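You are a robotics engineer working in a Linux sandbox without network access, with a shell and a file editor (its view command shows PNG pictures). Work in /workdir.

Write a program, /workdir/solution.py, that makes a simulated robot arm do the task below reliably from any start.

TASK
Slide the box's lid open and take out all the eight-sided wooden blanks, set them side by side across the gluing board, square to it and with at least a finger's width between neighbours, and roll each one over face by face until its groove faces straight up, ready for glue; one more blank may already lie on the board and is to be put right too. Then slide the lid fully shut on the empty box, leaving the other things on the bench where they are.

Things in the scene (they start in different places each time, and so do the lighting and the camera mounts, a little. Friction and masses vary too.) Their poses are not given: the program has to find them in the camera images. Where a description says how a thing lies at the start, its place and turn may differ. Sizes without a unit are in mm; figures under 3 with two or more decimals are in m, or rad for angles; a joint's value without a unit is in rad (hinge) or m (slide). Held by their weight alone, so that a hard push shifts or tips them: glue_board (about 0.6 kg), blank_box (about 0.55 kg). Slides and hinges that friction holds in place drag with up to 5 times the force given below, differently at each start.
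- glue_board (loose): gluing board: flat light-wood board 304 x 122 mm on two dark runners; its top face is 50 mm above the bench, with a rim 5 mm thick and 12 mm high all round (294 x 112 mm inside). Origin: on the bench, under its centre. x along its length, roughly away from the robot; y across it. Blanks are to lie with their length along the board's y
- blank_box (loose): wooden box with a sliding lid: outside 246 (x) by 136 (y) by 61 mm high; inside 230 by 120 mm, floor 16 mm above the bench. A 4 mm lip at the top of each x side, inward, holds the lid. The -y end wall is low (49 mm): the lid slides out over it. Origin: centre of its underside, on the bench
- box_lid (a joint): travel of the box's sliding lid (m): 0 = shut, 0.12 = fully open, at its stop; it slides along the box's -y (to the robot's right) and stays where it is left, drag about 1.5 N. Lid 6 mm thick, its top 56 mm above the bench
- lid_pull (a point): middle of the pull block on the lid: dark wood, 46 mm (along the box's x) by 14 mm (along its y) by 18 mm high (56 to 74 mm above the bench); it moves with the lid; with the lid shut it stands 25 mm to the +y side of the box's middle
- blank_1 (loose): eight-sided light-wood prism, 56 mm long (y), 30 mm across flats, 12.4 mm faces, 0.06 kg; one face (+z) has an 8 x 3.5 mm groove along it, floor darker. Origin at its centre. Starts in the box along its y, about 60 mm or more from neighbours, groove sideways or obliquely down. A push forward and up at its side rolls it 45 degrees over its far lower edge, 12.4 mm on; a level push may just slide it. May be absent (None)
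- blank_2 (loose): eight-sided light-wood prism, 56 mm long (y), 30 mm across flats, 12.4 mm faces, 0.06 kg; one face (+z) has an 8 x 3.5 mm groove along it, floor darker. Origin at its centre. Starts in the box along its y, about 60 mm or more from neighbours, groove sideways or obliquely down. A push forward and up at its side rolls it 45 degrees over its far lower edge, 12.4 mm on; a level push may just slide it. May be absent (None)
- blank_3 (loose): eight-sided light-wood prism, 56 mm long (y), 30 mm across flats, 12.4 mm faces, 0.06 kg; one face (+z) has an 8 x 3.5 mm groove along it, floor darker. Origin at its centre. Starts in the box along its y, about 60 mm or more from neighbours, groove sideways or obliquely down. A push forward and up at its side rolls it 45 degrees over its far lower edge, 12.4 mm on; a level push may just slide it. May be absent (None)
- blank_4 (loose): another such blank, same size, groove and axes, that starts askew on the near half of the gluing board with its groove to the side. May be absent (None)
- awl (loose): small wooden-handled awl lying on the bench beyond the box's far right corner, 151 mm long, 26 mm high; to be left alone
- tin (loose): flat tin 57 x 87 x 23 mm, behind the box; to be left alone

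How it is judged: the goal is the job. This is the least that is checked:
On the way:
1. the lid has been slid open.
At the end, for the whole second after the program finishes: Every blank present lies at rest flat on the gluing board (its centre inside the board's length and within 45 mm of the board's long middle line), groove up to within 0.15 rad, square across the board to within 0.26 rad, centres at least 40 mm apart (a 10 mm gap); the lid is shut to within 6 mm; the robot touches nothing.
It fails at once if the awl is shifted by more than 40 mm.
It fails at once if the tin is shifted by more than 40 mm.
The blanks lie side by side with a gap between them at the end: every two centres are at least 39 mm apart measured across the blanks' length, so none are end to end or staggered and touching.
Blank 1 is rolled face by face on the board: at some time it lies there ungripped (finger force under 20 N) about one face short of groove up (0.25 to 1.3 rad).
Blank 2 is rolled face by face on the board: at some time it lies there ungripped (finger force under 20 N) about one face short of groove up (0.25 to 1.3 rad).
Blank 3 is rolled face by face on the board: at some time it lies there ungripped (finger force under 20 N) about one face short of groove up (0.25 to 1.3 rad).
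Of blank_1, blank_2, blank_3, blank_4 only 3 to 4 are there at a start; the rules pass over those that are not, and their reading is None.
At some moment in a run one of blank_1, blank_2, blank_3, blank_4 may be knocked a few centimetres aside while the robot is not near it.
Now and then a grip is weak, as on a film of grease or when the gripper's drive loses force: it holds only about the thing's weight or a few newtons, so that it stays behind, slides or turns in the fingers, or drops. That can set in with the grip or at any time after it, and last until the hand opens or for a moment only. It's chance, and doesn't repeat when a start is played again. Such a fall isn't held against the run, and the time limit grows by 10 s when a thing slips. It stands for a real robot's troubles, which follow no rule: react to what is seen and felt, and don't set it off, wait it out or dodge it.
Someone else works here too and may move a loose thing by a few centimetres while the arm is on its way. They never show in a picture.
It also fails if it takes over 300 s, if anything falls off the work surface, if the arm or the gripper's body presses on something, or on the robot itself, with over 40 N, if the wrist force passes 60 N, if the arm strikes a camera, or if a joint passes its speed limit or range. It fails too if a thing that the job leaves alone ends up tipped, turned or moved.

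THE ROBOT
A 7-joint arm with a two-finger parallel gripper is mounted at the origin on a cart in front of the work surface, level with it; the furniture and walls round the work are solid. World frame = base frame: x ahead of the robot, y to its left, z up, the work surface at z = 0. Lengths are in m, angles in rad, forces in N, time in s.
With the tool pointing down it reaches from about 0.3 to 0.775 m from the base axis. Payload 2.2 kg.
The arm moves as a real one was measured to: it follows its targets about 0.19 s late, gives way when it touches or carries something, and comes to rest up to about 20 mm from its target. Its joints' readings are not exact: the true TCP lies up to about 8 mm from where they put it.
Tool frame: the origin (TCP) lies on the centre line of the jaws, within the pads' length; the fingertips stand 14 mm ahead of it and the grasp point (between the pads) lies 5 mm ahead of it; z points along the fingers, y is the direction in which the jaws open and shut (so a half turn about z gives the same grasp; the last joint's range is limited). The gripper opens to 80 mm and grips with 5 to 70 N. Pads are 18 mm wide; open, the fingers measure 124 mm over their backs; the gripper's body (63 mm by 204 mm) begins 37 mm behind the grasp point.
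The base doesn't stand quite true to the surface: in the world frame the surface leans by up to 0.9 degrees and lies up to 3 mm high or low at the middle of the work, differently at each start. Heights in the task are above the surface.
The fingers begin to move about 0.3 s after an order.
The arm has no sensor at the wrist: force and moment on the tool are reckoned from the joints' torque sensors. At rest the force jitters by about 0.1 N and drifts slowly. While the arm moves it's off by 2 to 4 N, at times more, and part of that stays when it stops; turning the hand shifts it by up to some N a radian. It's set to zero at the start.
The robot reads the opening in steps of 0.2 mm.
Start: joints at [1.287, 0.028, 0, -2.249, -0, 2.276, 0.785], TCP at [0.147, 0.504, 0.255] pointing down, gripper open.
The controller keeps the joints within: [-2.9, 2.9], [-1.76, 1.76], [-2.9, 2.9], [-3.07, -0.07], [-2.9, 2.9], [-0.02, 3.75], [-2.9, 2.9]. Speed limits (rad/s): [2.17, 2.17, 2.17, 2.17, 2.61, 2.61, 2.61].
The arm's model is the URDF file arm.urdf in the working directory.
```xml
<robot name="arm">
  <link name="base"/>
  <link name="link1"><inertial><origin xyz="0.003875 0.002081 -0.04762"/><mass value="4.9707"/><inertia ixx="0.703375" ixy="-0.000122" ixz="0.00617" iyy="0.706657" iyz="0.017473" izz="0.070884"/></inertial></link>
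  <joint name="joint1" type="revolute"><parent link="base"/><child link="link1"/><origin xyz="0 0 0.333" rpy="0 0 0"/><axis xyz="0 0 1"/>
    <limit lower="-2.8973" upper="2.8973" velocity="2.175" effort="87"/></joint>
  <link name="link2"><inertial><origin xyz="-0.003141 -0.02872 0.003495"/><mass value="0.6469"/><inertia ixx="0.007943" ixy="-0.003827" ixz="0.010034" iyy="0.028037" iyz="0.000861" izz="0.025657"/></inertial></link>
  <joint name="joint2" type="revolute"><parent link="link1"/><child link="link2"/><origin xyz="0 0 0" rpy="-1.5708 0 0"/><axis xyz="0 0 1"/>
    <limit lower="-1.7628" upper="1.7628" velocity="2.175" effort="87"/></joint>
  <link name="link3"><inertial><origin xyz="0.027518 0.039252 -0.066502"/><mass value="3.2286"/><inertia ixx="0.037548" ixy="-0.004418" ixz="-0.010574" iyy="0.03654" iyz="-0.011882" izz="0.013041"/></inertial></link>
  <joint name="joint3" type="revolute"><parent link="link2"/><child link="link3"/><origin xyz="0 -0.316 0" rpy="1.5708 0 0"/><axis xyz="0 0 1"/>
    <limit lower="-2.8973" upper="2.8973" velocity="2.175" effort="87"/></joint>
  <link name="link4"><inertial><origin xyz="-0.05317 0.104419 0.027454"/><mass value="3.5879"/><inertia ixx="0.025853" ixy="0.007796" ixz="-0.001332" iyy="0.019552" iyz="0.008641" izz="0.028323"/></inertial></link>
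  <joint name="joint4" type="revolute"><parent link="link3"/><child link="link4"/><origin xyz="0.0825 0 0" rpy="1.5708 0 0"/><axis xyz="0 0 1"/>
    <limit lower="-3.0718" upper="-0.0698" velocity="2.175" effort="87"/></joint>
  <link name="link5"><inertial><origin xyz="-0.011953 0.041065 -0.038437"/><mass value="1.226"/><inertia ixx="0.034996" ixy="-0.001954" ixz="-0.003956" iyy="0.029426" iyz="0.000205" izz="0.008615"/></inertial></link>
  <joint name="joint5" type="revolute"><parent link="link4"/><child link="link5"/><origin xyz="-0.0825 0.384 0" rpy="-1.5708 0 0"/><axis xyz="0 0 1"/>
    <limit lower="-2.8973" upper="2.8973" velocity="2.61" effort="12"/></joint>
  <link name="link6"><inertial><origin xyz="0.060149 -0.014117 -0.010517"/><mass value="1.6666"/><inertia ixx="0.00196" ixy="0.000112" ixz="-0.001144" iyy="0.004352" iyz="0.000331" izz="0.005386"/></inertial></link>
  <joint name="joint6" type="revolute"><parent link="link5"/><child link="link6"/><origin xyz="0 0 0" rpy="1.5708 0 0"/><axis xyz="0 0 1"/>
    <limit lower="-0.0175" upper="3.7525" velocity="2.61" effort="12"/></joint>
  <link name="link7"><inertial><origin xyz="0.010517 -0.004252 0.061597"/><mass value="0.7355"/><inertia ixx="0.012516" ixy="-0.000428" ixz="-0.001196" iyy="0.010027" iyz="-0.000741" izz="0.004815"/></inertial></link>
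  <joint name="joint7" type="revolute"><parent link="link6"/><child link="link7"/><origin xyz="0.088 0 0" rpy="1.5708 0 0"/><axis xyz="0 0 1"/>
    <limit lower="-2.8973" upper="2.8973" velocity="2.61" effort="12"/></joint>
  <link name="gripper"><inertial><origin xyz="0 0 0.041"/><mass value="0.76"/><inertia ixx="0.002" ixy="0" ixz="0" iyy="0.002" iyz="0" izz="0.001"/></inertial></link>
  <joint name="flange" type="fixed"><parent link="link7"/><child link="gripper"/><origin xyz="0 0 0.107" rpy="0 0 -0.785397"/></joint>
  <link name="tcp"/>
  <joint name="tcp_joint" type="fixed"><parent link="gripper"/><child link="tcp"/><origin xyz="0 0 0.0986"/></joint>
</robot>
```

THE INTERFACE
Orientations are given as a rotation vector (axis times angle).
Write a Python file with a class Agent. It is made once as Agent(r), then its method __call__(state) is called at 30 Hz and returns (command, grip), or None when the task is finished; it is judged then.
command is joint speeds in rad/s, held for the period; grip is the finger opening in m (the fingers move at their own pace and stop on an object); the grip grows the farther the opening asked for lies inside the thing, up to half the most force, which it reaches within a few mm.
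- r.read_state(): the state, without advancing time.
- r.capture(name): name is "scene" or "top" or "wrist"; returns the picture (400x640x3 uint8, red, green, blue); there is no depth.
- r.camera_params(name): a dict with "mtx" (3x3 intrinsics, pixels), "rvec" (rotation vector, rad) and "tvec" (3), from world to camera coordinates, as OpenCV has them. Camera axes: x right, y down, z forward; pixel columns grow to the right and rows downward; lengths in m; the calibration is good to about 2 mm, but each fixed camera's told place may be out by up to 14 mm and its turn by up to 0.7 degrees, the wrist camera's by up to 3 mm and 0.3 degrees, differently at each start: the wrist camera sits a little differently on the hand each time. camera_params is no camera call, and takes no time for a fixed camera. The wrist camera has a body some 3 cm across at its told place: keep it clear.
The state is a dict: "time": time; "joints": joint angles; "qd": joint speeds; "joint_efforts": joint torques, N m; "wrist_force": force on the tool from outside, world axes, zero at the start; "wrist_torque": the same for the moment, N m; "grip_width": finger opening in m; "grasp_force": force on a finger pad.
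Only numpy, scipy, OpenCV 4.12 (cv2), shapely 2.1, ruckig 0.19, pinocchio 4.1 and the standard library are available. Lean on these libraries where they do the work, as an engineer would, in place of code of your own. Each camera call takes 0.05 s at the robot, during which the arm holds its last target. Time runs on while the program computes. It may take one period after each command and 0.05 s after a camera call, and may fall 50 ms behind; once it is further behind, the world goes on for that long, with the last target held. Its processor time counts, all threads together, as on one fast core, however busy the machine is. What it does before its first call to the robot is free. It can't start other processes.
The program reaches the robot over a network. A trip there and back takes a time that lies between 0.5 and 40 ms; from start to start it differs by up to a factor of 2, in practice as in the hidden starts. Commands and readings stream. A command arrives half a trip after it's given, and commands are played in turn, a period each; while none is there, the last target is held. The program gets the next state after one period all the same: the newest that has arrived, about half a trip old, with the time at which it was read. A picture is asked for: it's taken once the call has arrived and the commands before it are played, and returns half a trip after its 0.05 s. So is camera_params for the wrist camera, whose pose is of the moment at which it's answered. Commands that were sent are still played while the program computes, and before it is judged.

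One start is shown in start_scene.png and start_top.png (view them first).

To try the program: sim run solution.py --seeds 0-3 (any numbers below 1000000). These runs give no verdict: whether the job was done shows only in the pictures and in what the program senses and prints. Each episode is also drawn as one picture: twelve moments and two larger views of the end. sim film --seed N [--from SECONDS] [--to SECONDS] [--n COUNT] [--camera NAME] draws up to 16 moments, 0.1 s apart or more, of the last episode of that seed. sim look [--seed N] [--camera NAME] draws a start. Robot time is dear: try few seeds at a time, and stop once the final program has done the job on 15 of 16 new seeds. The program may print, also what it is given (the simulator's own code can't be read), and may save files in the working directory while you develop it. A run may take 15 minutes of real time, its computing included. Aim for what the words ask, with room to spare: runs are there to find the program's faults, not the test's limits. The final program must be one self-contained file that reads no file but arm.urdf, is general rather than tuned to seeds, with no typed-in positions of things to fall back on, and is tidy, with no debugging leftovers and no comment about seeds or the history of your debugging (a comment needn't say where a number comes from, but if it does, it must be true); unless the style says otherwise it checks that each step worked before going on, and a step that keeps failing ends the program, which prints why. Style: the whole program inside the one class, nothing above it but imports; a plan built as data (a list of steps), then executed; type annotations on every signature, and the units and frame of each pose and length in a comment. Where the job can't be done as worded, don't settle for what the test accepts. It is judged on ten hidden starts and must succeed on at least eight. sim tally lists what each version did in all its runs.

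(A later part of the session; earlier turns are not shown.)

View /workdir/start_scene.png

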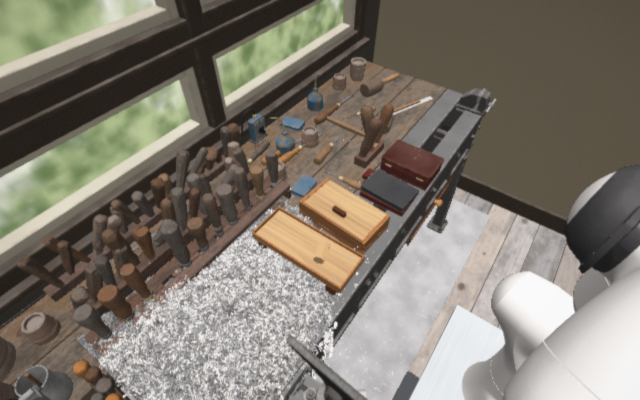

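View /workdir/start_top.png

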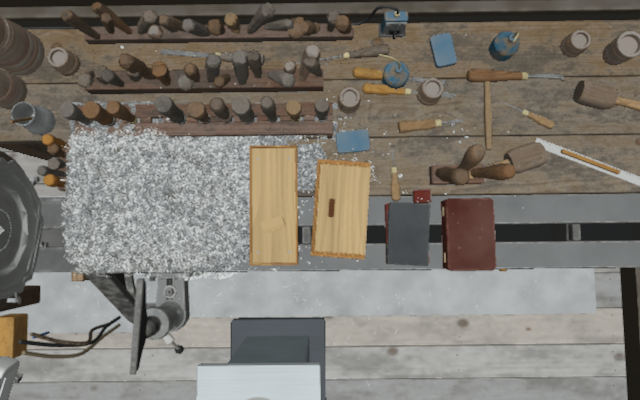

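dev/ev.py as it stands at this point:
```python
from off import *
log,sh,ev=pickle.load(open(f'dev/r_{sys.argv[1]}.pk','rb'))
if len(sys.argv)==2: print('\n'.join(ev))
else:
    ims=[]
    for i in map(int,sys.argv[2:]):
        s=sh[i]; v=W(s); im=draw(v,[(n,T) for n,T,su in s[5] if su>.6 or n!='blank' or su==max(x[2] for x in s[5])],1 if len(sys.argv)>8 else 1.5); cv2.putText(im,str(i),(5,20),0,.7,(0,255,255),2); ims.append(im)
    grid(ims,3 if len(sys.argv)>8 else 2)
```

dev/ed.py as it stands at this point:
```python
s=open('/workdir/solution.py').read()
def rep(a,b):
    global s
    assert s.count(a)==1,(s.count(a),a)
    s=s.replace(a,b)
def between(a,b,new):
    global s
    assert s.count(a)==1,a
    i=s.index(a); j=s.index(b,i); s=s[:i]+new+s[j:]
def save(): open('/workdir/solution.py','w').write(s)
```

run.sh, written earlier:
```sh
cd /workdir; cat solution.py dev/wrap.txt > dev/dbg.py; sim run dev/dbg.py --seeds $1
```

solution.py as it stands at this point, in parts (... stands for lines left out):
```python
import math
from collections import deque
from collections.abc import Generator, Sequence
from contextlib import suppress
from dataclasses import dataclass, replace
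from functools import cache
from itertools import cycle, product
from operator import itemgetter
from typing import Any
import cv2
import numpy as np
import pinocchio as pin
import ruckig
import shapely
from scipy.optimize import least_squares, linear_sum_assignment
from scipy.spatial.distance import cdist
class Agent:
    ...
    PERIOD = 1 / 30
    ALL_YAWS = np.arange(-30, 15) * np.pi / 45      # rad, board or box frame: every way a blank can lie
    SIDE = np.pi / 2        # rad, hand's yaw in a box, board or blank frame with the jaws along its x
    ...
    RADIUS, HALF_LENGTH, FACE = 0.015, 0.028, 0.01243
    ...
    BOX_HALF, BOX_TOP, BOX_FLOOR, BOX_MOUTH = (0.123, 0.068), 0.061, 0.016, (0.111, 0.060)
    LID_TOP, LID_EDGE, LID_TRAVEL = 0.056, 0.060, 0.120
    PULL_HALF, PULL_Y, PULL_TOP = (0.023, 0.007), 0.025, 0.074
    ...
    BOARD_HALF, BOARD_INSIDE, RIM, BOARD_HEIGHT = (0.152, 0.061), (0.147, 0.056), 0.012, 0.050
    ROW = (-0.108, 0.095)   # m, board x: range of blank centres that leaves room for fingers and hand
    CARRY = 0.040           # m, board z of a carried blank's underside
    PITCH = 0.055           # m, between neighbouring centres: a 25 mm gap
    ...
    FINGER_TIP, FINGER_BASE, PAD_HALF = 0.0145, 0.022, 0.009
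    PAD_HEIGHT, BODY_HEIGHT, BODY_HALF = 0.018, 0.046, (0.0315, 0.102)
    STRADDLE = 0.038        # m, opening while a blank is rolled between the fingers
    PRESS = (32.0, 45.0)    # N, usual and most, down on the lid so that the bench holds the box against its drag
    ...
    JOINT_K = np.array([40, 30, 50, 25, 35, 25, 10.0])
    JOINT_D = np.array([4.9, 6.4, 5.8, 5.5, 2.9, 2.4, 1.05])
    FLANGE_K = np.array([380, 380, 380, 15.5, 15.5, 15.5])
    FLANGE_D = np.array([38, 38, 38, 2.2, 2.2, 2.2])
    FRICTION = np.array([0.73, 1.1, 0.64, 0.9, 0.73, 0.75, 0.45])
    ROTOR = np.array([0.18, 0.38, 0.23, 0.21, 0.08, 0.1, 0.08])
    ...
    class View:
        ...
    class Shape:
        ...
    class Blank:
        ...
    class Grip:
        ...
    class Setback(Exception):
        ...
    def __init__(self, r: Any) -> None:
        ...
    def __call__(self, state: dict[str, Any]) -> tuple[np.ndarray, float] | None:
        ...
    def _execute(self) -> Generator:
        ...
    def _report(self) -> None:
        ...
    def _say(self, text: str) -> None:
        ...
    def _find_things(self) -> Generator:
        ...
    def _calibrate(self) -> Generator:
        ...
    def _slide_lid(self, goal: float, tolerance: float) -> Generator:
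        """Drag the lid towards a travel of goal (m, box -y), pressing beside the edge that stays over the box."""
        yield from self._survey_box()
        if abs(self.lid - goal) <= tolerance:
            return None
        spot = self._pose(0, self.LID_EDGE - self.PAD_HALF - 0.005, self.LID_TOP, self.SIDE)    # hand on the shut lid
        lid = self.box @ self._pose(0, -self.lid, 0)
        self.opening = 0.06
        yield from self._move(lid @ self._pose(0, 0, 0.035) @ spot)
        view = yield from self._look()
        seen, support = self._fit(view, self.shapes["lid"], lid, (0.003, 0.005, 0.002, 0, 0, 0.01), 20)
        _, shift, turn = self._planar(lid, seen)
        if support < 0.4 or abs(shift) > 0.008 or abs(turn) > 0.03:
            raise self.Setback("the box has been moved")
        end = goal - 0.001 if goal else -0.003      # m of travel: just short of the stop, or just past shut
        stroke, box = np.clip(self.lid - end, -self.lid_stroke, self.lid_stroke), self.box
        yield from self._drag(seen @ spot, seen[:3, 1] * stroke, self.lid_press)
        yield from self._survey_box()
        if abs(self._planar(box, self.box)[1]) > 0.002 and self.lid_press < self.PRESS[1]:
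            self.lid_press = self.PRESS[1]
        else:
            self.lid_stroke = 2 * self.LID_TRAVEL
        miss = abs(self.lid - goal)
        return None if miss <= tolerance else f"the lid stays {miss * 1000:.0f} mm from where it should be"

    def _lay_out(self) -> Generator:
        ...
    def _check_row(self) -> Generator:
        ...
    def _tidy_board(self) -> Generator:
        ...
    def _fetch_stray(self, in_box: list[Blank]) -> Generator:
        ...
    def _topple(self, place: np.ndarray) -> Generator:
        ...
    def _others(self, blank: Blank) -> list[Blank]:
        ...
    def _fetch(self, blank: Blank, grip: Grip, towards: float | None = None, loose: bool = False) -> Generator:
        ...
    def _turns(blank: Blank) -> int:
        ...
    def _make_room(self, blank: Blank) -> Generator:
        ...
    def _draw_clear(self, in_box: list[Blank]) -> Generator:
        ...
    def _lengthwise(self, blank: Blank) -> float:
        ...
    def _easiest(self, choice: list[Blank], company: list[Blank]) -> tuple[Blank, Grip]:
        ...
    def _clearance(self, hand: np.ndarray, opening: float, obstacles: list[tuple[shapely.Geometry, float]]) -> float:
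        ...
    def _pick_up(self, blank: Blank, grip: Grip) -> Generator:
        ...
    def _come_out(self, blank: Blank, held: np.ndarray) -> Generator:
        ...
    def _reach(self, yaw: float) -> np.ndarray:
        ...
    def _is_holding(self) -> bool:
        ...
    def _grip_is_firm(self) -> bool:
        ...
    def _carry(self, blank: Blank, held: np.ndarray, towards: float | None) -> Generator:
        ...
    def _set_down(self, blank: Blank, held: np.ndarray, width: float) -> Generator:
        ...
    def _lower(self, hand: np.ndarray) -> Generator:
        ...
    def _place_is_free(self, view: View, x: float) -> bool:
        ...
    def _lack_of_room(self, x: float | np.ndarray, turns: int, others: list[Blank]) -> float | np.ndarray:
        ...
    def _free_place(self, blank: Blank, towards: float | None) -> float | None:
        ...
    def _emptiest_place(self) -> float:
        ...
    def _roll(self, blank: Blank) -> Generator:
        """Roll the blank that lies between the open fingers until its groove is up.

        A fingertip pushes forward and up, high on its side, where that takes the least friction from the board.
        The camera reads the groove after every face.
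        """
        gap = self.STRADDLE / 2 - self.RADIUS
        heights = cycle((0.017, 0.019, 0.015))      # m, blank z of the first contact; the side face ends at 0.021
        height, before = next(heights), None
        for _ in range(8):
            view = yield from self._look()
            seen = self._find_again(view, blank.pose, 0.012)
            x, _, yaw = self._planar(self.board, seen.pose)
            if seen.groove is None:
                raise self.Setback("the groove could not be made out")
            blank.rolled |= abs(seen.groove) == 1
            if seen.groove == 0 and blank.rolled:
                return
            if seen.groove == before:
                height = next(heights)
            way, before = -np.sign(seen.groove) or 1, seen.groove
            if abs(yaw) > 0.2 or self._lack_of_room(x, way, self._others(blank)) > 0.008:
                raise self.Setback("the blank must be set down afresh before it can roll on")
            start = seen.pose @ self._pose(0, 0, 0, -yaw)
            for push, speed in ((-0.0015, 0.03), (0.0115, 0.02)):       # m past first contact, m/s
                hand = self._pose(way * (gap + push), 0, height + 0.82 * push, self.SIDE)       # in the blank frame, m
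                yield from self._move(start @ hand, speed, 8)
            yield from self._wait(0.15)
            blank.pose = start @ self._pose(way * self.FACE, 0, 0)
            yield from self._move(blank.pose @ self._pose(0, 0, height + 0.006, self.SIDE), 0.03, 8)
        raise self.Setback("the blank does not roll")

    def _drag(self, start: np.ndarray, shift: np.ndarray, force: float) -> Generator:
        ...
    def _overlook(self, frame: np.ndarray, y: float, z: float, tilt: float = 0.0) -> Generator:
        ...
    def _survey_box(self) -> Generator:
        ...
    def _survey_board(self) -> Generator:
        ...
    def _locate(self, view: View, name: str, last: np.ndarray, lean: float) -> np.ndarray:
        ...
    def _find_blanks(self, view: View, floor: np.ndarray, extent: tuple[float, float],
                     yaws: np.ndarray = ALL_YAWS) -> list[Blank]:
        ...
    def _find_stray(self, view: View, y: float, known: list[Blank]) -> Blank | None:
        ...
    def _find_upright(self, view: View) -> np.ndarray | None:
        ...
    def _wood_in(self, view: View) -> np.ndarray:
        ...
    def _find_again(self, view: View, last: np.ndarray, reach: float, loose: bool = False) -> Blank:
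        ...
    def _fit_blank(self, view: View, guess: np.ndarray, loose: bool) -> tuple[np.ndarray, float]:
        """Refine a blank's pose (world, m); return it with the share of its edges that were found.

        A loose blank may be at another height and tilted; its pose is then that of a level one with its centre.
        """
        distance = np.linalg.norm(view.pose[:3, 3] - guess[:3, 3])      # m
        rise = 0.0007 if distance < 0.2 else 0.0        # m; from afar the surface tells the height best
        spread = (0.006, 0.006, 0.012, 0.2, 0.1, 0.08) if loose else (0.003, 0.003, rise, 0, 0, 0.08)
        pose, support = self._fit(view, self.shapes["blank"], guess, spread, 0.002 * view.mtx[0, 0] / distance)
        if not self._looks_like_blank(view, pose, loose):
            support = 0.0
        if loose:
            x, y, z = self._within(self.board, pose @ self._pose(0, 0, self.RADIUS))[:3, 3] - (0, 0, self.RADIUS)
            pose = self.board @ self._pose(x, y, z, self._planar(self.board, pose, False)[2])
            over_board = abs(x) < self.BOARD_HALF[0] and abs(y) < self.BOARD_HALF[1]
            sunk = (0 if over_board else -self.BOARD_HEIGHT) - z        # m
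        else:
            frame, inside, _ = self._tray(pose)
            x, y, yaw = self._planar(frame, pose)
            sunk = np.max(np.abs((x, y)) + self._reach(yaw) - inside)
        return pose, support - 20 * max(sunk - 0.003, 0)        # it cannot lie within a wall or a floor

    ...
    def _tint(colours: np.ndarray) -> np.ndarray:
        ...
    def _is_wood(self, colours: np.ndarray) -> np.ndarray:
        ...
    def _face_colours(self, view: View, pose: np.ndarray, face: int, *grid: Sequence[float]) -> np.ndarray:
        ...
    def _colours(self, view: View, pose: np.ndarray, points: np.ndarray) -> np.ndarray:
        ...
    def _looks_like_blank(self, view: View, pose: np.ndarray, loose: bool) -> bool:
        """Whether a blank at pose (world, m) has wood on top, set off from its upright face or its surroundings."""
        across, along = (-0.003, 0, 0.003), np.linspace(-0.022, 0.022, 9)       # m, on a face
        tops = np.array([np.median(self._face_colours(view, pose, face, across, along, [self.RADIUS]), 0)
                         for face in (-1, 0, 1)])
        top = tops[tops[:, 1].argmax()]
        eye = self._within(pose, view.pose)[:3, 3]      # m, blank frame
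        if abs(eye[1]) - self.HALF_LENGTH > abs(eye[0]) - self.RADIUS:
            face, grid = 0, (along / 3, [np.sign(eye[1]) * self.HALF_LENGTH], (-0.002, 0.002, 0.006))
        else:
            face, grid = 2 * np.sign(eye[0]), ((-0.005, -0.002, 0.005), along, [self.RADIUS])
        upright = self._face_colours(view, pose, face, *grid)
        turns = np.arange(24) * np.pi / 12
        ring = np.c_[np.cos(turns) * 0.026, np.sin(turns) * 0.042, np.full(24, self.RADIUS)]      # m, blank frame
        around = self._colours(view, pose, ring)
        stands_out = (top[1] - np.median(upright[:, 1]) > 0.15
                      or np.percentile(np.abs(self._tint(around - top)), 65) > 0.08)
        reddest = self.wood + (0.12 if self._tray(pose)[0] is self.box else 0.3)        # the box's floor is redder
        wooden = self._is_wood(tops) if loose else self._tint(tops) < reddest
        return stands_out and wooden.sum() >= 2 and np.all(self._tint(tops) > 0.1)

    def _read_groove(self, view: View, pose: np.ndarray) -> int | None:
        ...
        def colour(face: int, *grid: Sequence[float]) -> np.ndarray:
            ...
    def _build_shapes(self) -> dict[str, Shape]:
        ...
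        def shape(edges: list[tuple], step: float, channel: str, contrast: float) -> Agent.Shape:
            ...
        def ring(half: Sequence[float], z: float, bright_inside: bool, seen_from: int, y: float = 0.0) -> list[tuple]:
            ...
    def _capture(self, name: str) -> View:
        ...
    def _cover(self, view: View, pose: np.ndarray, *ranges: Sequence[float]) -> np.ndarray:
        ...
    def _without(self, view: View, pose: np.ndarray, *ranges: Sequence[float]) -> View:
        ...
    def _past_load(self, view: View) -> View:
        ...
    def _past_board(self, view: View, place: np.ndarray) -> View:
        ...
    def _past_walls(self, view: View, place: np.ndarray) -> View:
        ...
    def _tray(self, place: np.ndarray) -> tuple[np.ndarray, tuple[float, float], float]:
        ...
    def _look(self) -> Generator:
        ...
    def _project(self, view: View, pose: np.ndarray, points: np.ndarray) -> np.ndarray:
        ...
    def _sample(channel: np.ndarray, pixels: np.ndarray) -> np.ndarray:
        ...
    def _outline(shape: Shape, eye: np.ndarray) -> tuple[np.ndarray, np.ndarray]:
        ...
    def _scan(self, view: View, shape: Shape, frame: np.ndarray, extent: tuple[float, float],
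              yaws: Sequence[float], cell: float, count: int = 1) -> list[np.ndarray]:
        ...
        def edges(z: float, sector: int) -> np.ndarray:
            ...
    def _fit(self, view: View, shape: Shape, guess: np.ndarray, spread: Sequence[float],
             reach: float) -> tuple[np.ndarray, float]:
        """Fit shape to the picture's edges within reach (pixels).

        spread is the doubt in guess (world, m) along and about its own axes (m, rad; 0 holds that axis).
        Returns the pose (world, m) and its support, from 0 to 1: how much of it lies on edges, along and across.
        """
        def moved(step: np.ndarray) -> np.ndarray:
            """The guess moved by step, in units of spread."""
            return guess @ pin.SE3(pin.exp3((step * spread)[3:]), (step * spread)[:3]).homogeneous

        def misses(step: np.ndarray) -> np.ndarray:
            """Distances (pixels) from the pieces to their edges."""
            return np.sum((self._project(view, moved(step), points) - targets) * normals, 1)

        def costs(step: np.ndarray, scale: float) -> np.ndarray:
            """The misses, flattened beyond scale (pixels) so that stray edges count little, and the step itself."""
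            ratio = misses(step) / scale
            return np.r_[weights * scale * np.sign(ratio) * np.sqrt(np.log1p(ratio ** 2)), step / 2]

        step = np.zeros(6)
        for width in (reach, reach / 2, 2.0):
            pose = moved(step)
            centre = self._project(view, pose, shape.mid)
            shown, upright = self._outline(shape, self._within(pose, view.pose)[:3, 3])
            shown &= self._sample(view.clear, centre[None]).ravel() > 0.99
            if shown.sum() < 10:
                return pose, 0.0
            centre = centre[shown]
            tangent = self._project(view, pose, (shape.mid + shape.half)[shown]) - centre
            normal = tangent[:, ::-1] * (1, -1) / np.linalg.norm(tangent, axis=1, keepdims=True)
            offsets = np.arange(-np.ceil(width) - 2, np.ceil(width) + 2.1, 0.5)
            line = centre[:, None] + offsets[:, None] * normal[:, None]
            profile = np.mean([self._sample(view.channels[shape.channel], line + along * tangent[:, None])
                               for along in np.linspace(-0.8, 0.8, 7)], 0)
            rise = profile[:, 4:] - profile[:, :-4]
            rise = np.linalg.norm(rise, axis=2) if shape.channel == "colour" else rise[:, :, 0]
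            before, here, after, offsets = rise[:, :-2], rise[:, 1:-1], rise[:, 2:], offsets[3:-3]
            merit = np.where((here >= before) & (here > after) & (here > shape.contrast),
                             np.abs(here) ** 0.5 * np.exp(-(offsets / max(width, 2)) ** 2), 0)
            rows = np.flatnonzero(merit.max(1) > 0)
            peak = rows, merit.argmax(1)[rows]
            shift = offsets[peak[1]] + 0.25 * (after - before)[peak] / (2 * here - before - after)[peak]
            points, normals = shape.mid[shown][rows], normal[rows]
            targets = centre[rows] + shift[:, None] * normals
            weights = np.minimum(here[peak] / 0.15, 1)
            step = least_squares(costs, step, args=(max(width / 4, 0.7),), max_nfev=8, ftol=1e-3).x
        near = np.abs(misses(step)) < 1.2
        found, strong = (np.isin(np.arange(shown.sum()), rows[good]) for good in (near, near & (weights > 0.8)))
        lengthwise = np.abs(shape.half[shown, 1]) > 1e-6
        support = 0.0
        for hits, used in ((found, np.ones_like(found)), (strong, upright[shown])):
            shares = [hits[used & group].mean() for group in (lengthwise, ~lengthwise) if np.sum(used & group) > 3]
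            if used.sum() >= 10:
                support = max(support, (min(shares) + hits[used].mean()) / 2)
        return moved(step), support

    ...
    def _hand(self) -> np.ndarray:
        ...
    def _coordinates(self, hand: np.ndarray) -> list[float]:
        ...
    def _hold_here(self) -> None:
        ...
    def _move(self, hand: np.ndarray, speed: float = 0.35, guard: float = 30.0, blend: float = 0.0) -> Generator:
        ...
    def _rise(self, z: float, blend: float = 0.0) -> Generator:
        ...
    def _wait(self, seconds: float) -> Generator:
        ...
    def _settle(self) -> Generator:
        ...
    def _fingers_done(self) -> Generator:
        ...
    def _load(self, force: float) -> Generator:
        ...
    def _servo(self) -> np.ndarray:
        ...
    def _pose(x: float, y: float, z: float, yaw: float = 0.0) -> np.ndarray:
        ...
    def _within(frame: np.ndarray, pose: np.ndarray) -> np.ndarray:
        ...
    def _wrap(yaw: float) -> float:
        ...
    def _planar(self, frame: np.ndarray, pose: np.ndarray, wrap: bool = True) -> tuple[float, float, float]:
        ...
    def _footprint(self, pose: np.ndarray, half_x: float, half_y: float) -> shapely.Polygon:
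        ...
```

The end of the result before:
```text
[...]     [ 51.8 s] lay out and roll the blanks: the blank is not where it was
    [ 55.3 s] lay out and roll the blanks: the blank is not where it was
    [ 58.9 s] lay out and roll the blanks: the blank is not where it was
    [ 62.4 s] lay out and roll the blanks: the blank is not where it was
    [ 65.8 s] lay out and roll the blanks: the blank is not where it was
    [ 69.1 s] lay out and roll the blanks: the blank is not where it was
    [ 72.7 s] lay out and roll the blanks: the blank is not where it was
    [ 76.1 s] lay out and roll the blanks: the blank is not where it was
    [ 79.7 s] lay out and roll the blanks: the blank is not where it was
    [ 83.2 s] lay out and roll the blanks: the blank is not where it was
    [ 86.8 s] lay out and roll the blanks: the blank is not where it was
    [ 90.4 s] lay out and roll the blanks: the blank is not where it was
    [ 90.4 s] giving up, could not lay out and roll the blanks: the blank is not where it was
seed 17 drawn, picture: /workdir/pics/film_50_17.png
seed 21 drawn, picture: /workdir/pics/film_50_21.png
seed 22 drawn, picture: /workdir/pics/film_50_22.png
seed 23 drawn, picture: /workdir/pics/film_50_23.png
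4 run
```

```bash
cd /workdir && bash dev/run.sh 21,23,24,25 | grep -v "blank at\|done: [fcs]"
```

```text
seed 21: ran (120.15 s, 5.62 s of it while the program computed)
  peaks (forces smoothed over 0.04 s; joint_speed as a share of its limit): {'wrist_N': 37.21, 'joint_speed': 0.49}; upsets: ['blank_1 knocked at 44.6 s']
  printed:
    tag 177410
    [104.8 s] done: lay out and roll the blanks
    [118.2 s] the lid is 0.4 mm from shut
    rolls ['-2@69', '-1@81', '0@93', '-3@2', '-2@14', '-1@25', '0@37', '3@-71', '2@-82', '1@-93', '0@-106', '2@-24', '1@-36', '0@-48']
    fix [-1.2928  1.0438 -0.2599] lid 0.4 final [([-45.85, -1.55, -0.0], 0), ([-103.95, -3.33, -0.01], 0), ([39.5, -1.85, -0.01], 0), ([95.17, -0.44, -0.01], 0)]
seed 23: ran (42.46 s, 2.31 s of it while the program computed)
  peaks (forces smoothed over 0.04 s; joint_speed as a share of its limit): {'wrist_N': 36.08, 'joint_speed': 0.48}
  printed:
    tag 200393
    [ 30.2 s] lay out and roll the blanks: the blank is not where it was
    [ 33.8 s] lay out and roll the blanks: the blank is not where it was
    [ 37.4 s] lay out and roll the blanks: the blank is not where it was
    [ 40.9 s] lay out and roll the blanks: the blank is not where it was
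    rolls []
    fix [ 0.201   1.1683 -1.9819] lid 116.0 final [([-66.64, 1.13, 0.44], None)]
seed 24: ran (99.87 s, 4.38 s of it while the program computed)
  peaks (forces smoothed over 0.04 s; joint_speed as a share of its limit): {'wrist_N': 36.02, 'joint_speed': 0.49}; upsets: ['blank_3 knocked at 35.1 s']
  printed:
    tag 140219
    [ 84.7 s] done: lay out and roll the blanks
    [ 98.0 s] the lid is 0.1 mm from shut
    rolls ['-2@70', '-1@81', '0@94', '3@-71', '2@-83', '1@-94', '0@-107', '2@-25', '1@-37', '0@-49']
    fix [-2.4255 -1.2012  1.7315] lid 0.1 final [([94.87, -0.22, -0.01], 0), ([-105.37, -2.22, -0.0], 0), ([-48.42, -1.65, -0.0], 0)]
seed 25: ran (112.45 s, 5.51 s of it while the program computed)
  peaks (forces smoothed over 0.04 s; joint_speed as a share of its limit): {'wrist_N': 47.47, 'joint_speed': 0.48}
  printed:
    tag 195740
    [ 72.6 s] lay out and roll the blanks: the grip did not hold
    [ 97.1 s] done: lay out and roll the blanks
    [110.5 s] the lid is 0.0 mm from shut
    rolls ['-2@70', '-1@82', '0@95', '-3@2', '-2@15', '-1@27', '0@39', '3@-71', '2@-84', '1@-96', '0@-109']
    fix [ 1.0578 -0.7603  0.0464] lid 0.0 final [([-107.96, -2.19, 0.01], 0), ([95.45, -0.48, -0.0], 0), ([40.12, -1.64, -0.0], 0)]
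seed 21 drawn, picture: /workdir/pics/film_54_21.png
seed 23 drawn, picture: /workdir/pics/film_54_23.png
seed 24 drawn, picture: /workdir/pics/film_54_24.png
seed 25 drawn, picture: /workdir/pics/film_54_25.png
4 run
```

```bash
cd /workdir && python dev/ev.py 200393 | awk '$1<35' | cut -c1-130; python dev/ev.py 195740 | awk '$1<30 || $1>96' | cut -c1-130;  python dev/ev.py 200393 10 11 12 13; sim film --seed 21 --from 1 --to 2 --n 1 >/dev/null
```

View /workdir/dev/m.png

```text
0.0 SAY done: find the box and the board
2.4 #1 board [ 0.5565  0.0045  0.0573 -0.0227 -0.0167 -0.0766] 0.97
2.4 #1   blank(board) [-0.0666  0.0012  0.      0.44  ] groove None [0.87] hand [ 80.0013  17.7933 173.234 ]
4.8 #2 box [ 0.5426 -0.2107 -0.0001 -0.0207 -0.0172 -0.0994] 0.62
4.8 #2 box [ 0.5454 -0.2112  0.0066 -0.0226 -0.0171 -0.0993] 1.00
4.8 #2 lid [ 0.5444 -0.2255  0.007  -0.0226 -0.0171 -0.0993] 1.00
6.3 #3 fingers [ 0.5473 -0.1882  0.1132 -0.0162  0.0218  1.4663] 0.88
6.3 SAY done: calibrate the wrist camera
7.8 #4 box [ 0.5447 -0.2107  0.0049 -0.0225 -0.0172 -0.0994] 1.00
7.8 #4 lid [ 0.5435 -0.2249  0.0052 -0.0225 -0.0172 -0.0994] 1.00
9.5 #5 lid [ 0.5444 -0.222   0.0057 -0.0226 -0.017  -0.0933] 0.73
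11.8 load 32.0 [-0.2224 34.9937 55.7526] [ 0.0722  1.589  36.5097]
13.8 load 0.0 [ 0.3001 25.0071 56.6708] [0.4884 2.9596 0.4047]
15.9 #6 box [ 0.5446 -0.2107  0.0047 -0.0229 -0.0172 -0.0992] 1.00
15.9 #6 lid [ 0.5425 -0.2345  0.0052 -0.0229 -0.0172 -0.0992] 1.00
16.3 #7 box [ 0.5445 -0.2107  0.0046 -0.0228 -0.0172 -0.0993] 1.00
16.3 #7 lid [ 0.5424 -0.2344  0.0051 -0.0228 -0.0172 -0.0993] 1.00
18.1 #8 lid [ 0.5434 -0.2316  0.0058 -0.0229 -0.017  -0.0933] 0.73
20.4 load 32.0 [-0.1649 25.2421 55.8794] [-1.1574  1.8372 34.4541]
24.4 load 0.0 [ -0.3078 -69.127   55.638 ] [-0.4391  5.1719  4.151 ]
26.5 #9 box [ 0.5448 -0.2105  0.0047 -0.0229 -0.0171 -0.0982] 1.00
26.5 #9 lid [ 0.5337 -0.326   0.0074 -0.0229 -0.0171 -0.0982] 0.75
26.5 SAY done: slide the lid open
28.3 #10 board [ 0.5553  0.0054  0.0552 -0.0222 -0.0187 -0.0765] 0.98
28.3 #10   blank(board) [-0.0665  0.0011 -0.      0.4396] groove None [0.87] hand [ 83.5631  17.3219 181.9136]
30.2 SAY lay out and roll the blanks: the blank is not where it was
31.8 #12 board [ 0.5554  0.0055  0.0555 -0.0231 -0.0184 -0.0764] 0.98
31.8 #12   blank(board) [-0.0665  0.0012  0.      0.4396] groove None [0.96] hand [ 82.4559  19.8836 178.7276]
33.8 SAY lay out and roll the blanks: the blank is not where it was
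0.0 SAY done: find the box and the board
2.6 #1 board [ 0.5599 -0.0909  0.0544 -0.0158  0.0051 -0.0222] 1.00
2.6 #1   blank(board) [-0.0912  0.0049  0.      0.0072] groove -2 [0.96] hand [ 75.0805  50.2845 175.6115]
5.3 #2 box [ 0.5286 -0.2622  0.0033 -0.0166  0.0064  0.0602] 1.00
5.3 #2 lid [ 0.5291 -0.2647  0.0033 -0.0166  0.0064  0.0602] 1.00
7.0 #3 fingers [ 0.5265 -0.2292  0.1074  0.0075  0.0158  1.6329] 0.88
7.0 SAY done: calibrate the wrist camera
8.5 #4 box [ 0.5293 -0.2616  0.0035 -0.0175  0.0064  0.0599] 1.00
8.5 #4 lid [ 0.5299 -0.2642  0.0035 -0.0175  0.0064  0.0599] 1.00
10.2 #5 lid [ 0.5323 -0.261   0.0041 -0.0174  0.0065  0.0669] 0.81
12.5 load 32.0 [ 2.0729 46.6823 56.1062] [-1.9937  0.4759 36.0592]
14.5 load 0.0 [ 2.5065 38.6626 57.0222] [-1.8477  2.0714  3.0868]
16.5 #6 box [ 0.5294 -0.2614  0.0035 -0.0172  0.0065  0.0591] 1.00
16.5 #6 lid [ 0.5305 -0.2714  0.0036 -0.0172  0.0065  0.0591] 1.00
16.9 #7 box [ 0.5294 -0.2614  0.0034 -0.0174  0.0064  0.0598] 1.00
16.9 #7 lid [ 0.5304 -0.2714  0.0036 -0.0174  0.0064  0.0598] 1.00
18.4 #8 lid [ 0.5325 -0.2688  0.0039 -0.0174  0.0065  0.066 ] 0.81
20.7 load 32.0 [ 1.6815 38.5609 56.0746] [-3.4916  2.415  35.5232]
25.1 load 0.0 [  1.8494 -70.6808  56.0538] [-1.357   2.844   3.8177]
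27.2 #9 box [ 0.5306 -0.2637  0.0036 -0.0171  0.0065  0.064 ] 1.00
27.2 #9 lid [ 0.5384 -0.379   0.0056 -0.0171  0.0065  0.064 ] 1.00
27.2 SAY done: slide the lid open
29.1 #10 board [ 0.5608 -0.0896  0.0544 -0.0158  0.0062 -0.0229] 1.00
29.1 #10   blank(board) [-0.0913  0.005  -0.      0.0066] groove -2 [0.96] hand [ 89.7948  46.4709 180.0095]
97.1 #36 box [ 0.5303 -0.2643  0.0034 -0.0174  0.0066  0.0633] 1.00
97.1 #36 lid [ 0.538  -0.3795  0.0054 -0.0174  0.0066  0.0633] 1.00
97.1 SAY done: lay out and roll the blanks
97.8 #37 box [ 0.5303 -0.2638  0.0035 -0.0169  0.0066  0.0646] 1.00
97.8 #37 lid [ 0.5382 -0.3791  0.0054 -0.0169  0.0066  0.0646] 1.00
99.6 #38 lid [ 0.5388 -0.3772  0.0052 -0.0168  0.0067  0.0713] 0.81
101.9 load 45.0 [ -0.154  -67.2405  54.2587] [-1.3592 -0.419  48.7466]
106.6 load 0.0 [ 2.2526 48.5873 57.2659] [ 0.4045 -0.6744  6.217 ]
108.7 #39 box [ 0.5303 -0.264   0.0034 -0.0171  0.0066  0.0639] 1.00
108.7 #39 lid [ 0.5307 -0.264   0.0034 -0.0171  0.0066  0.0639] 1.00
108.7 SAY done: slide the lid shut
110.5 #40 board [ 0.5608 -0.0897  0.0545 -0.018   0.0065 -0.0235] 1.00
110.5 #40   blank(board) [-0.108  -0.0022  0.      0.0068] groove 0 [0.96] hand [107.2222  54.3778 180.1523]
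110.5 #40   blank(board) [ 0.0955 -0.0005  0.     -0.0045] groove 0 [0.96] hand [-96.7993  52.9672 180.1523]
110.5 #40   blank(board) [ 0.0401 -0.0016  0.     -0.0025] groove 0 [0.81] hand [-41.3683  54.4565 180.1523]
110.5 SAY done: check the row of blanks
110.5 SAY the lid is 0.0 mm from shut
110.5 SAY blank at (-108, -2) mm on the board, 0.01 rad askew, groove 0 faces from up
110.5 SAY blank at (95, -0) mm on the board, -0.00 rad askew, groove 0 faces from up
110.5 SAY blank at (40, -2) mm on the board, -0.00 rad askew, groove 0 faces from up
```

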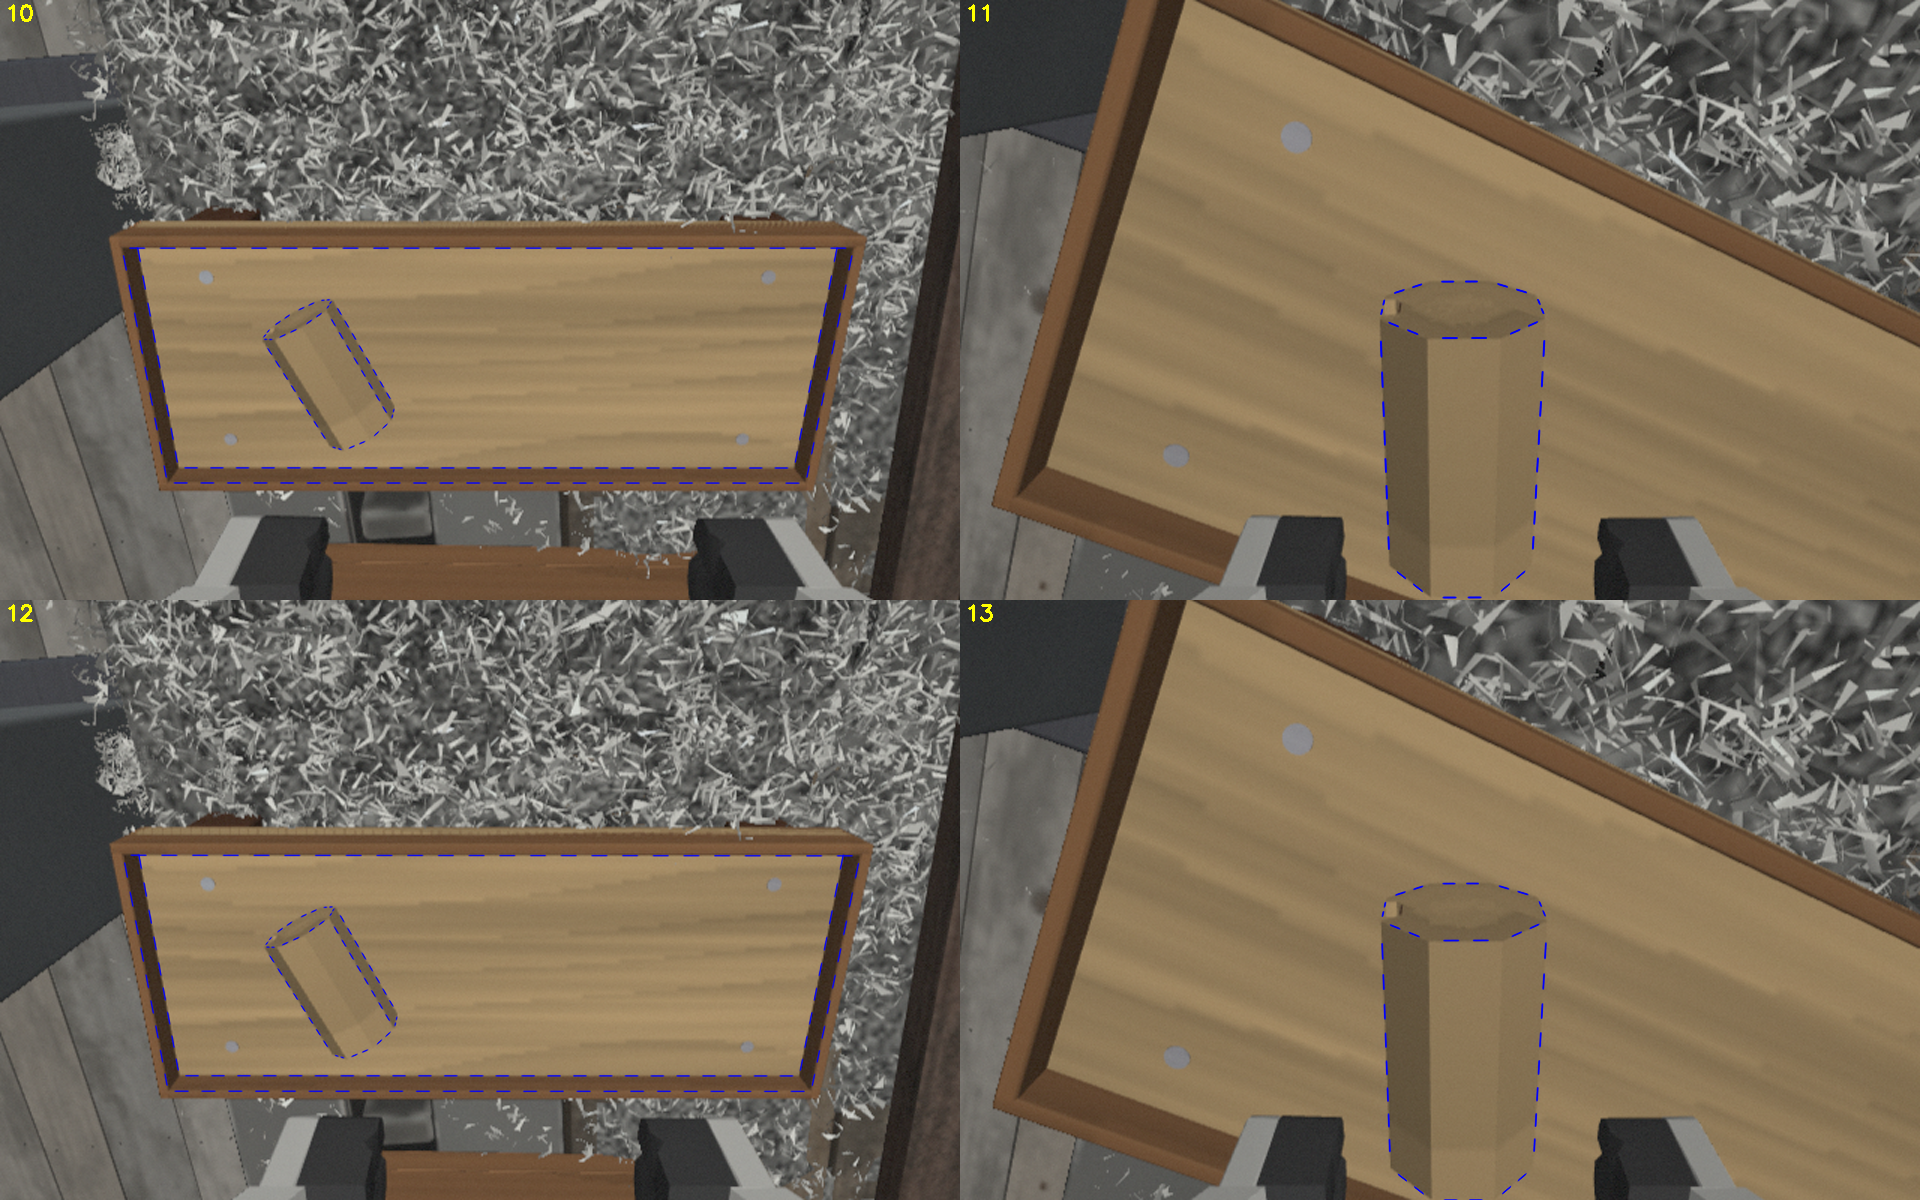

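```bash
cd /workdir && python dev/ev.py 177410 | awk '$1>62 && $1<78' | cut -c1-130; cat > dev/e25.py <<'E'
from ed import *
rep('''        stands_out = (top[1] - np.median(upright[:, 1]) > 0.15
''','''        stands_out = (np.ptp([*tops[:, 1], np.median(upright[:, 1])]) > 0.15
''')
rep('''has wood on top, set off from its upright face or its surroundings."""''','''has wood on top, and unevenly lit faces or other surroundings."""''')
rep('''loose):
            support = 0.0''','''loose):
            support *= 0.55''')
rep('''        height, before = next(heights), None
''','''        height, way, before = next(heights), np.sign(self._turns(blank)), None
''')
between('''            if seen.groove is None:
                raise self.Setback("the groove could''','''            if abs(yaw) > 0.2''','''            if seen.groove is not None:     # one that does not show is far from up: keep rolling the same way
                blank.rolled |= abs(seen.groove) == 1
                if seen.groove == 0 and blank.rolled:
                    return
                if seen.groove == before:
                    height = next(heights)
                way, before = -np.sign(seen.groove) or 1, seen.groove
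''')
rep('''        if abs(self._planar(box, self.box)[1]) > 0.002 and self.lid_press < self.PRESS[1]:''','''        if abs(self._planar(box, self.box)[1]) > 0.001 + abs(stroke) / 10 and self.lid_press < self.PRESS[1]:''')
save()
E
cd dev && python e25.py; cd ..; python dev/t6.py dev/r_*.pk dev/old/r_*.pk | cut -c1-200 | grep -v "^ 1a" ; awk 'length>120' solution.py
```

```text
62.4 #24   blank(board) [ 0.0373 -0.0002 -0.0012 -0.0052] groove 0 [0.94] hand [-0.6707  0.0237 22.6833]
64.3 #25 board [ 0.5638  0.0069  0.0548 -0.0206  0.0003 -0.0801] 1.00
64.3 #25   blank(board) [ 0.0954 -0.0003  0.     -0.0073] groove 0 [0.92] hand [-95.1085  54.3399 178.7934]
64.3 #25   blank(board) [ 0.0397 -0.0016  0.     -0.0117] groove 0 [0.88] hand [-39.748   55.8983 178.7934]
66.5 #26 box [ 0.541  -0.1993  0.0046 -0.0211  0.0004 -0.0815] 1.00
66.5 #26 lid [ 0.5319 -0.314   0.0071 -0.0211  0.0004 -0.0815] 1.00
66.5 #26   blank(board) [-0.0043 -0.1979 -0.0385  0.1774] groove None [0.95] hand [ -4.3787 -11.9698 214.0615]
66.5 #26   blank(board) [-0.0303 -0.2257 -0.0385  0.1811] groove None [0.94] hand [ 26.2258  10.6105 214.0615]
68.8 #27   blank(board) [-0.0038 -0.1944 -0.037   0.1833] groove 3 [0.94] hand [-0.9321 13.08   61.4412]
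73.6 #28 board [ 0.5614  0.0103  0.0536 -0.0206  0.0004 -0.0749] 0.95
75.9 #29   blank(board) [-0.0707  0.0004 -0.0001  0.004 ] groove 3 [0.94] hand [ 0.1976 15.4025  8.2342]
dev/r_133674.pk t0.58
 true [((0.83), 1, 0), ((0.85), 38, 0), ((0.86), 27, 0)] maxrank 1
 false [((0.48), 38, 'a'), ((0.5), 17, 'a')] [((0.36), 28, 'x'), ((0.53), 28, 'x'), ((0.58), 28, 'x')]
 close 
dev/r_137240.pk t0.62
 true [((0.84), 17, 0), ((0.84), 39, 0), ((0.84), 44, 0)] maxrank 1
 false [((0.42), 35, 'a'), ((0.42), 49, 'a')] [((0.28), 36, 'x'), ((0.32), 10, 'x'), ((0.34), 36, 'x')]
 close 34:None/1.00
dev/r_138618.pk t0.60
 true [((0.84), 11, 0), ((0.87), 25, 0), ((0.87), 40, 1)] maxrank 1
 false [((0.33), 17, 'a'), ((0.4), 17, 'a')] [((0.28), 18, 'x'), ((0.28), 29, 'x'), ((0.34), 10, 'x')]
 close 
dev/r_138814.pk t0.58
 true [((0.81), 30, 1), ((0.86), 24, 0), ((0.88), 1, 0)] maxrank 1
 false [((0.49), 29, 'a'), ((0.5), 23, 'a')] [((0.25), 30, 'x'), ((0.26), 24, 'x'), ((0.34), 10, 'x')]
 close 34:FAIL/0.05
dev/r_140219.pk t0.58
 true [((0.81), 32, 1), ((0.81), 37, 1), ((0.83), 32, 0)] maxrank 1
 false [((0.53), 32, 'a'), ((0.56), 17, 'a')] [((0.22), 34, 'x'), ((0.27), 18, 'x'), ((0.28), 26, 'x')]
 close 12:-2/0.88
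dev/r_147201.pk t0.55
 true [((0.81), 79, 1), ((0.83), 33, 0), ((0.83), 36, 0)] maxrank 5
 false [((0.3), 22, 'a'), ((0.31), 62, 'a')] [((0.29), 20, 'x'), ((0.31), 34, 'x'), ((0.35), 63, 'x')]
 close 14:-2/0.88 16:0/0.88 18:0/0.65 32:0/0.88 50:FAIL/0.11 54:0/0.88 58:0/0.88 67:-2/0.88 73:0/0.88
dev/r_148411.pk t0.54
 true [((0.83), 37, 0), ((0.83), 42, 1), ((0.84), 12, 0)] maxrank 1
 false [((0.47), 37, 'a'), ((0.5), 42, 'a')] [((0.27), 12, 'x'), ((0.27), 19, 'x'), ((0.27), 30, 'x')]
 close 17:0/0.88 20:None/1.00 23:-3/0.88 28:0/0.88 36:0/0.88
dev/r_160788.pk t0.54
 true [((0.87), 28, 0), ((0.87), 45, 0), ((0.88), 11, 0)] maxrank 1
 false [((0.43), 28, 'a'), ((0.43), 50, 'a')] [((0.32), 47, 'x'), ((0.38), 32, 'x'), ((0.4), 10, 'x')]
 close 19:None/0.78 42:FAIL/0.33
dev/r_166776.pk t0.55
 true [((0.71), 17, 0), ((0.72), 9, 0), ((0.72), 24, 0)] maxrank 1
 false [((0.55), 35, 'a'), ((0.55), 38, 'a')] [((0.23), 49, 'x'), ((0.25), 24, 'x'), ((0.25), 39, 'x')]
 close 14:-1/0.88 21:1/0.82 25:None/0.93 29:-2/0.82 30:-1/0.88 31:0/0.88 34:None/0.52 37:FAIL/0.45 43:1/0.88
dev/r_173990.pk t0.55
 true [((0.76), 35, 1), ((0.88), 31, 0), ((0.88), 37, 0)] maxrank 1
 false [((0.55), 17, 'a'), ((0.56), 49, 'a')] [((0.51), 38, 'x'), ((0.51), 69, 'x'), ((0.52), 44, 'x')]
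 close 22:None/1.00 33:None/1.00 36:None/0.65 61:FAIL/0.07 79:FAIL/-0.33 86:FAIL/0.11
dev/r_177410.pk t0.57
 true [((0.67), 18, 1), ((0.83), 33, 0), ((0.83), 40, 0)] maxrank 1
 false [((0.43), 17, 'a'), ((0.46), 45, 'a')] [((0.28), 26, 'x'), ((0.31), 10, 'x'), ((0.35), 10, 'x')]
 close 
dev/r_195740.pk t0.56
 true [((0.73), 9, 0), ((0.73), 25, 0), ((0.73), 28, 0)] maxrank 0
 false [((0.4), 10, 'a'), ((0.53), 35, 'a')] [((0.21), 17, 'x'), ((0.23), 37, 'x'), ((0.23), 37, 'x')]
 close 15:0/0.88 22:-1/0.88 23:0/0.88 32:2/0.88 34:0/0.88
dev/r_200393.pk t0.56
 true [((0.87), 1, 0), ((0.87), 10, 0), ((0.87), 14, 0)] maxrank 0
 false [((0.34), 12, 'a'), ((0.37), 10, 'a')] [((0.22), 9, 'x'), ((0.23), 9, 'x'), ((0.27), 9, 'x')]
 close 
dev/old/r_140470.pk t0.59
 true [((0.83), 6, 0), ((0.83), 37, 0), ((0.83), 54, 1)] maxrank 5
 false [((0.45), 49, 'a'), ((0.46), 36, 'a')] [((0.31), 6, 'x'), ((0.31), 14, 'x'), ((0.37), 14, 'x')]
 close 
dev/old/r_142628.pk t0.56
 true [((0.81), 6, 0), ((0.81), 14, 0), ((0.86), 8, 0)] maxrank 1
 false [((0.2), 1, 'a'), ((0.21), 1, 'a')] [((0.34), 18, 'x'), ((0.34), 18, 'x'), ((0.34), 22, 'x')]
 close 
dev/old/r_145464.pk t0.57
 true [((0.84), 6, 0), ((0.84), 36, 0), ((0.87), 13, 0)] maxrank 0
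 false [((0.53), 31, 'a'), ((0.53), 36, 'a')] [((0.29), 21, 'x'), ((0.33), 33, 'x'), ((0.37), 32, 'x')]
 close 22:None/0.99
dev/old/r_147056.pk t0.55
 true [((0.83), 46, 1), ((0.83), 53, 1), ((0.87), 29, 0)] maxrank 1
 false [((0.44), 57, 'a'), ((0.47), 29, 'a')] [((0.28), 33, 'x'), ((0.29), 6, 'x'), ((0.31), 51, 'x')]
 close 31:None/0.91 42:FAIL/-0.48 45:FAIL/0.09 49:FAIL/-0.49 52:FAIL/0.20 56:FAIL/-0.03 60:FAIL/-0.23
dev/old/r_149217.pk t0.57
 true [((0.81), 6, 0), ((0.82), 33, 0), ((0.83), 8, 0)] maxrank 0
 false [((0.31), 33, 'a'), ((0.32), 28, 'a')] [((0.32), 23, 'x'), ((0.34), 6, 'x'), ((0.37), 6, 'x')]
 close 
dev/old/r_161369.pk t0.55
 true [((0.83), 21, 0), ((0.83), 31, 0), ((0.83), 39, 0)] maxrank 1
 false [((0.28), 24, 'a'), ((0.31), 21, 'a')] [((0.25), 32, 'x'), ((0.26), 14, 'x'), ((0.28), 14, 'x')]
 close 
dev/old/r_190176.pk t0.57
 true [((0.81), 21, 0), ((0.81), 22, 0), ((0.81), 30, 0)] maxrank 5
 false [((0.49), 49, 'a'), ((0.5), 32, 'a')] [((0.28), 50, 'x'), ((0.32), 14, 'x'), ((0.35), 6, 'x')]
 close 28:0/0.88
```

```bash
cd /workdir && cp solution.py dev/keep.py && cat > dev/e26.py <<'E'
from ed import *
rep('''        for hits, used in ((found, np.ones_like(found)), (strong, upright[shown])):''','''        upper = shape.faces[shown, :, 2].max(1) > -0.1
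        for hits, used in ((found, np.ones_like(found)), (strong, upright[shown]), (strong, upper)):''')
rep("shape.faces[shown, :, 2].max(1) > -0.1","shape.faces[shown, :, 2].min(1) > -0.1      # not on the underside")
save()
E
cd dev && python e26.py; cd ..; python dev/t6.py dev/r_*.pk dev/old/r_*.pk | cut -c1-200 | grep -v "^ 1a\|^ close" | paste - - - | sed "s/[()' ]//g"
```

```text
dev/r_133674.pkt0.63	true[0.83,1,0,0.85,38,0,0.86,27,0]maxrank1	false[0.48,38,a,0.5,17,a][0.41,28,x,0.58,28,x,0.58,28,x]
dev/r_137240.pkt0.62	true[0.84,17,0,0.84,39,0,0.84,44,0]maxrank1	false[0.42,35,a,0.42,49,a][0.28,36,x,0.32,10,x,0.34,36,x]
dev/r_138618.pkt0.67	true[0.84,11,0,0.87,25,0,0.87,40,1]maxrank1	false[0.33,17,a,0.4,17,a][0.28,18,x,0.28,29,x,0.34,10,x]
dev/r_138814.pkt0.63	true[0.88,1,0,0.91,11,0,0.91,18,0]maxrank1	false[0.49,29,a,0.5,23,a][0.26,10,x,0.26,24,x,0.34,10,x]
dev/r_140219.pkt0.64	true[0.81,32,1,0.81,37,1,0.83,32,0]maxrank1	false[0.53,32,a,0.56,17,a][0.25,34,x,0.27,18,x,0.28,26,x]
dev/r_147201.pkt0.67	true[0.81,79,1,0.83,33,0,0.83,36,0]maxrank5	false[0.31,62,a,0.35,47,a][0.3,75,x,0.31,34,x,0.35,63,x]
dev/r_148411.pkt0.68	true[0.83,37,0,0.83,42,1,0.84,12,0]maxrank1	false[0.47,37,a,0.5,42,a][0.27,12,x,0.27,19,x,0.27,30,x]
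dev/r_160788.pkt0.71	true[0.87,28,0,0.87,45,0,0.88,11,0]maxrank1	false[0.43,28,a,0.43,50,a][0.32,47,x,0.38,32,x,0.4,10,x]
dev/r_166776.pkt0.68	true[0.71,17,0,0.72,9,0,0.72,24,0]maxrank1	false[0.55,35,a,0.55,38,a][0.23,49,x,0.25,24,x,0.25,39,x]
dev/r_173990.pkt0.71	true[0.88,31,0,0.88,35,1,0.88,37,0]maxrank1	false[0.55,17,a,0.56,49,a][0.59,81,x,0.61,50,x,0.61,69,x]
dev/r_177410.pkt0.66	true[0.67,18,1,0.83,33,0,0.83,40,0]maxrank1	false[0.43,17,a,0.46,45,a][0.28,26,x,0.31,10,x,0.35,10,x]
dev/r_195740.pkt0.77	true[0.81,24,0,0.81,27,0,0.81,35,0]maxrank0	false[0.4,10,a,0.53,35,a][0.22,17,x,0.23,37,x,0.23,37,x]
dev/r_200393.pkt0.71	true[0.87,1,0,0.87,10,0,0.87,14,0]maxrank0	false[0.34,12,a,0.37,10,a][0.22,9,x,0.23,9,x,0.27,9,x]
dev/old/r_140470.pkt0.65	true[0.83,54,1,0.88,28,5,0.88,31,1]maxrank5	false[0.45,49,a,0.46,36,a][0.31,6,x,0.31,14,x,0.37,14,x]
dev/old/r_142628.pkt0.71	true[0.88,6,0,0.88,8,0,0.88,13,0]maxrank1	false[0.2,1,a,0.21,1,a][0.34,18,x,0.34,18,x,0.34,22,x]
dev/old/r_145464.pkt0.76	true[0.84,6,0,0.84,36,0,0.87,13,0]maxrank0	false[0.53,31,a,0.53,36,a][0.29,21,x,0.33,33,x,0.37,32,x]
dev/old/r_147056.pkt0.57	true[0.83,46,1,0.83,53,1,0.87,29,0]maxrank1	false[0.44,57,a,0.47,29,a][0.28,33,x,0.29,6,x,0.31,51,x]
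dev/old/r_149217.pkt0.60	true[0.82,33,0,0.83,28,0,0.87,1,0]maxrank0	false[0.31,33,a,0.32,28,a][0.32,23,x,0.34,6,x,0.37,6,x]
dev/old/r_161369.pkt0.55	true[0.83,21,0,0.83,31,0,0.83,39,0]maxrank1	false[0.28,24,a,0.31,21,a][0.25,32,x,0.26,14,x,0.28,14,x]
dev/old/r_190176.pkt0.57	true[0.81,21,0,0.81,22,0,0.81,54,0]maxrank5	false[0.49,49,a,0.5,32,a][0.28,50,x,0.32,14,x,0.35,6,x]
```

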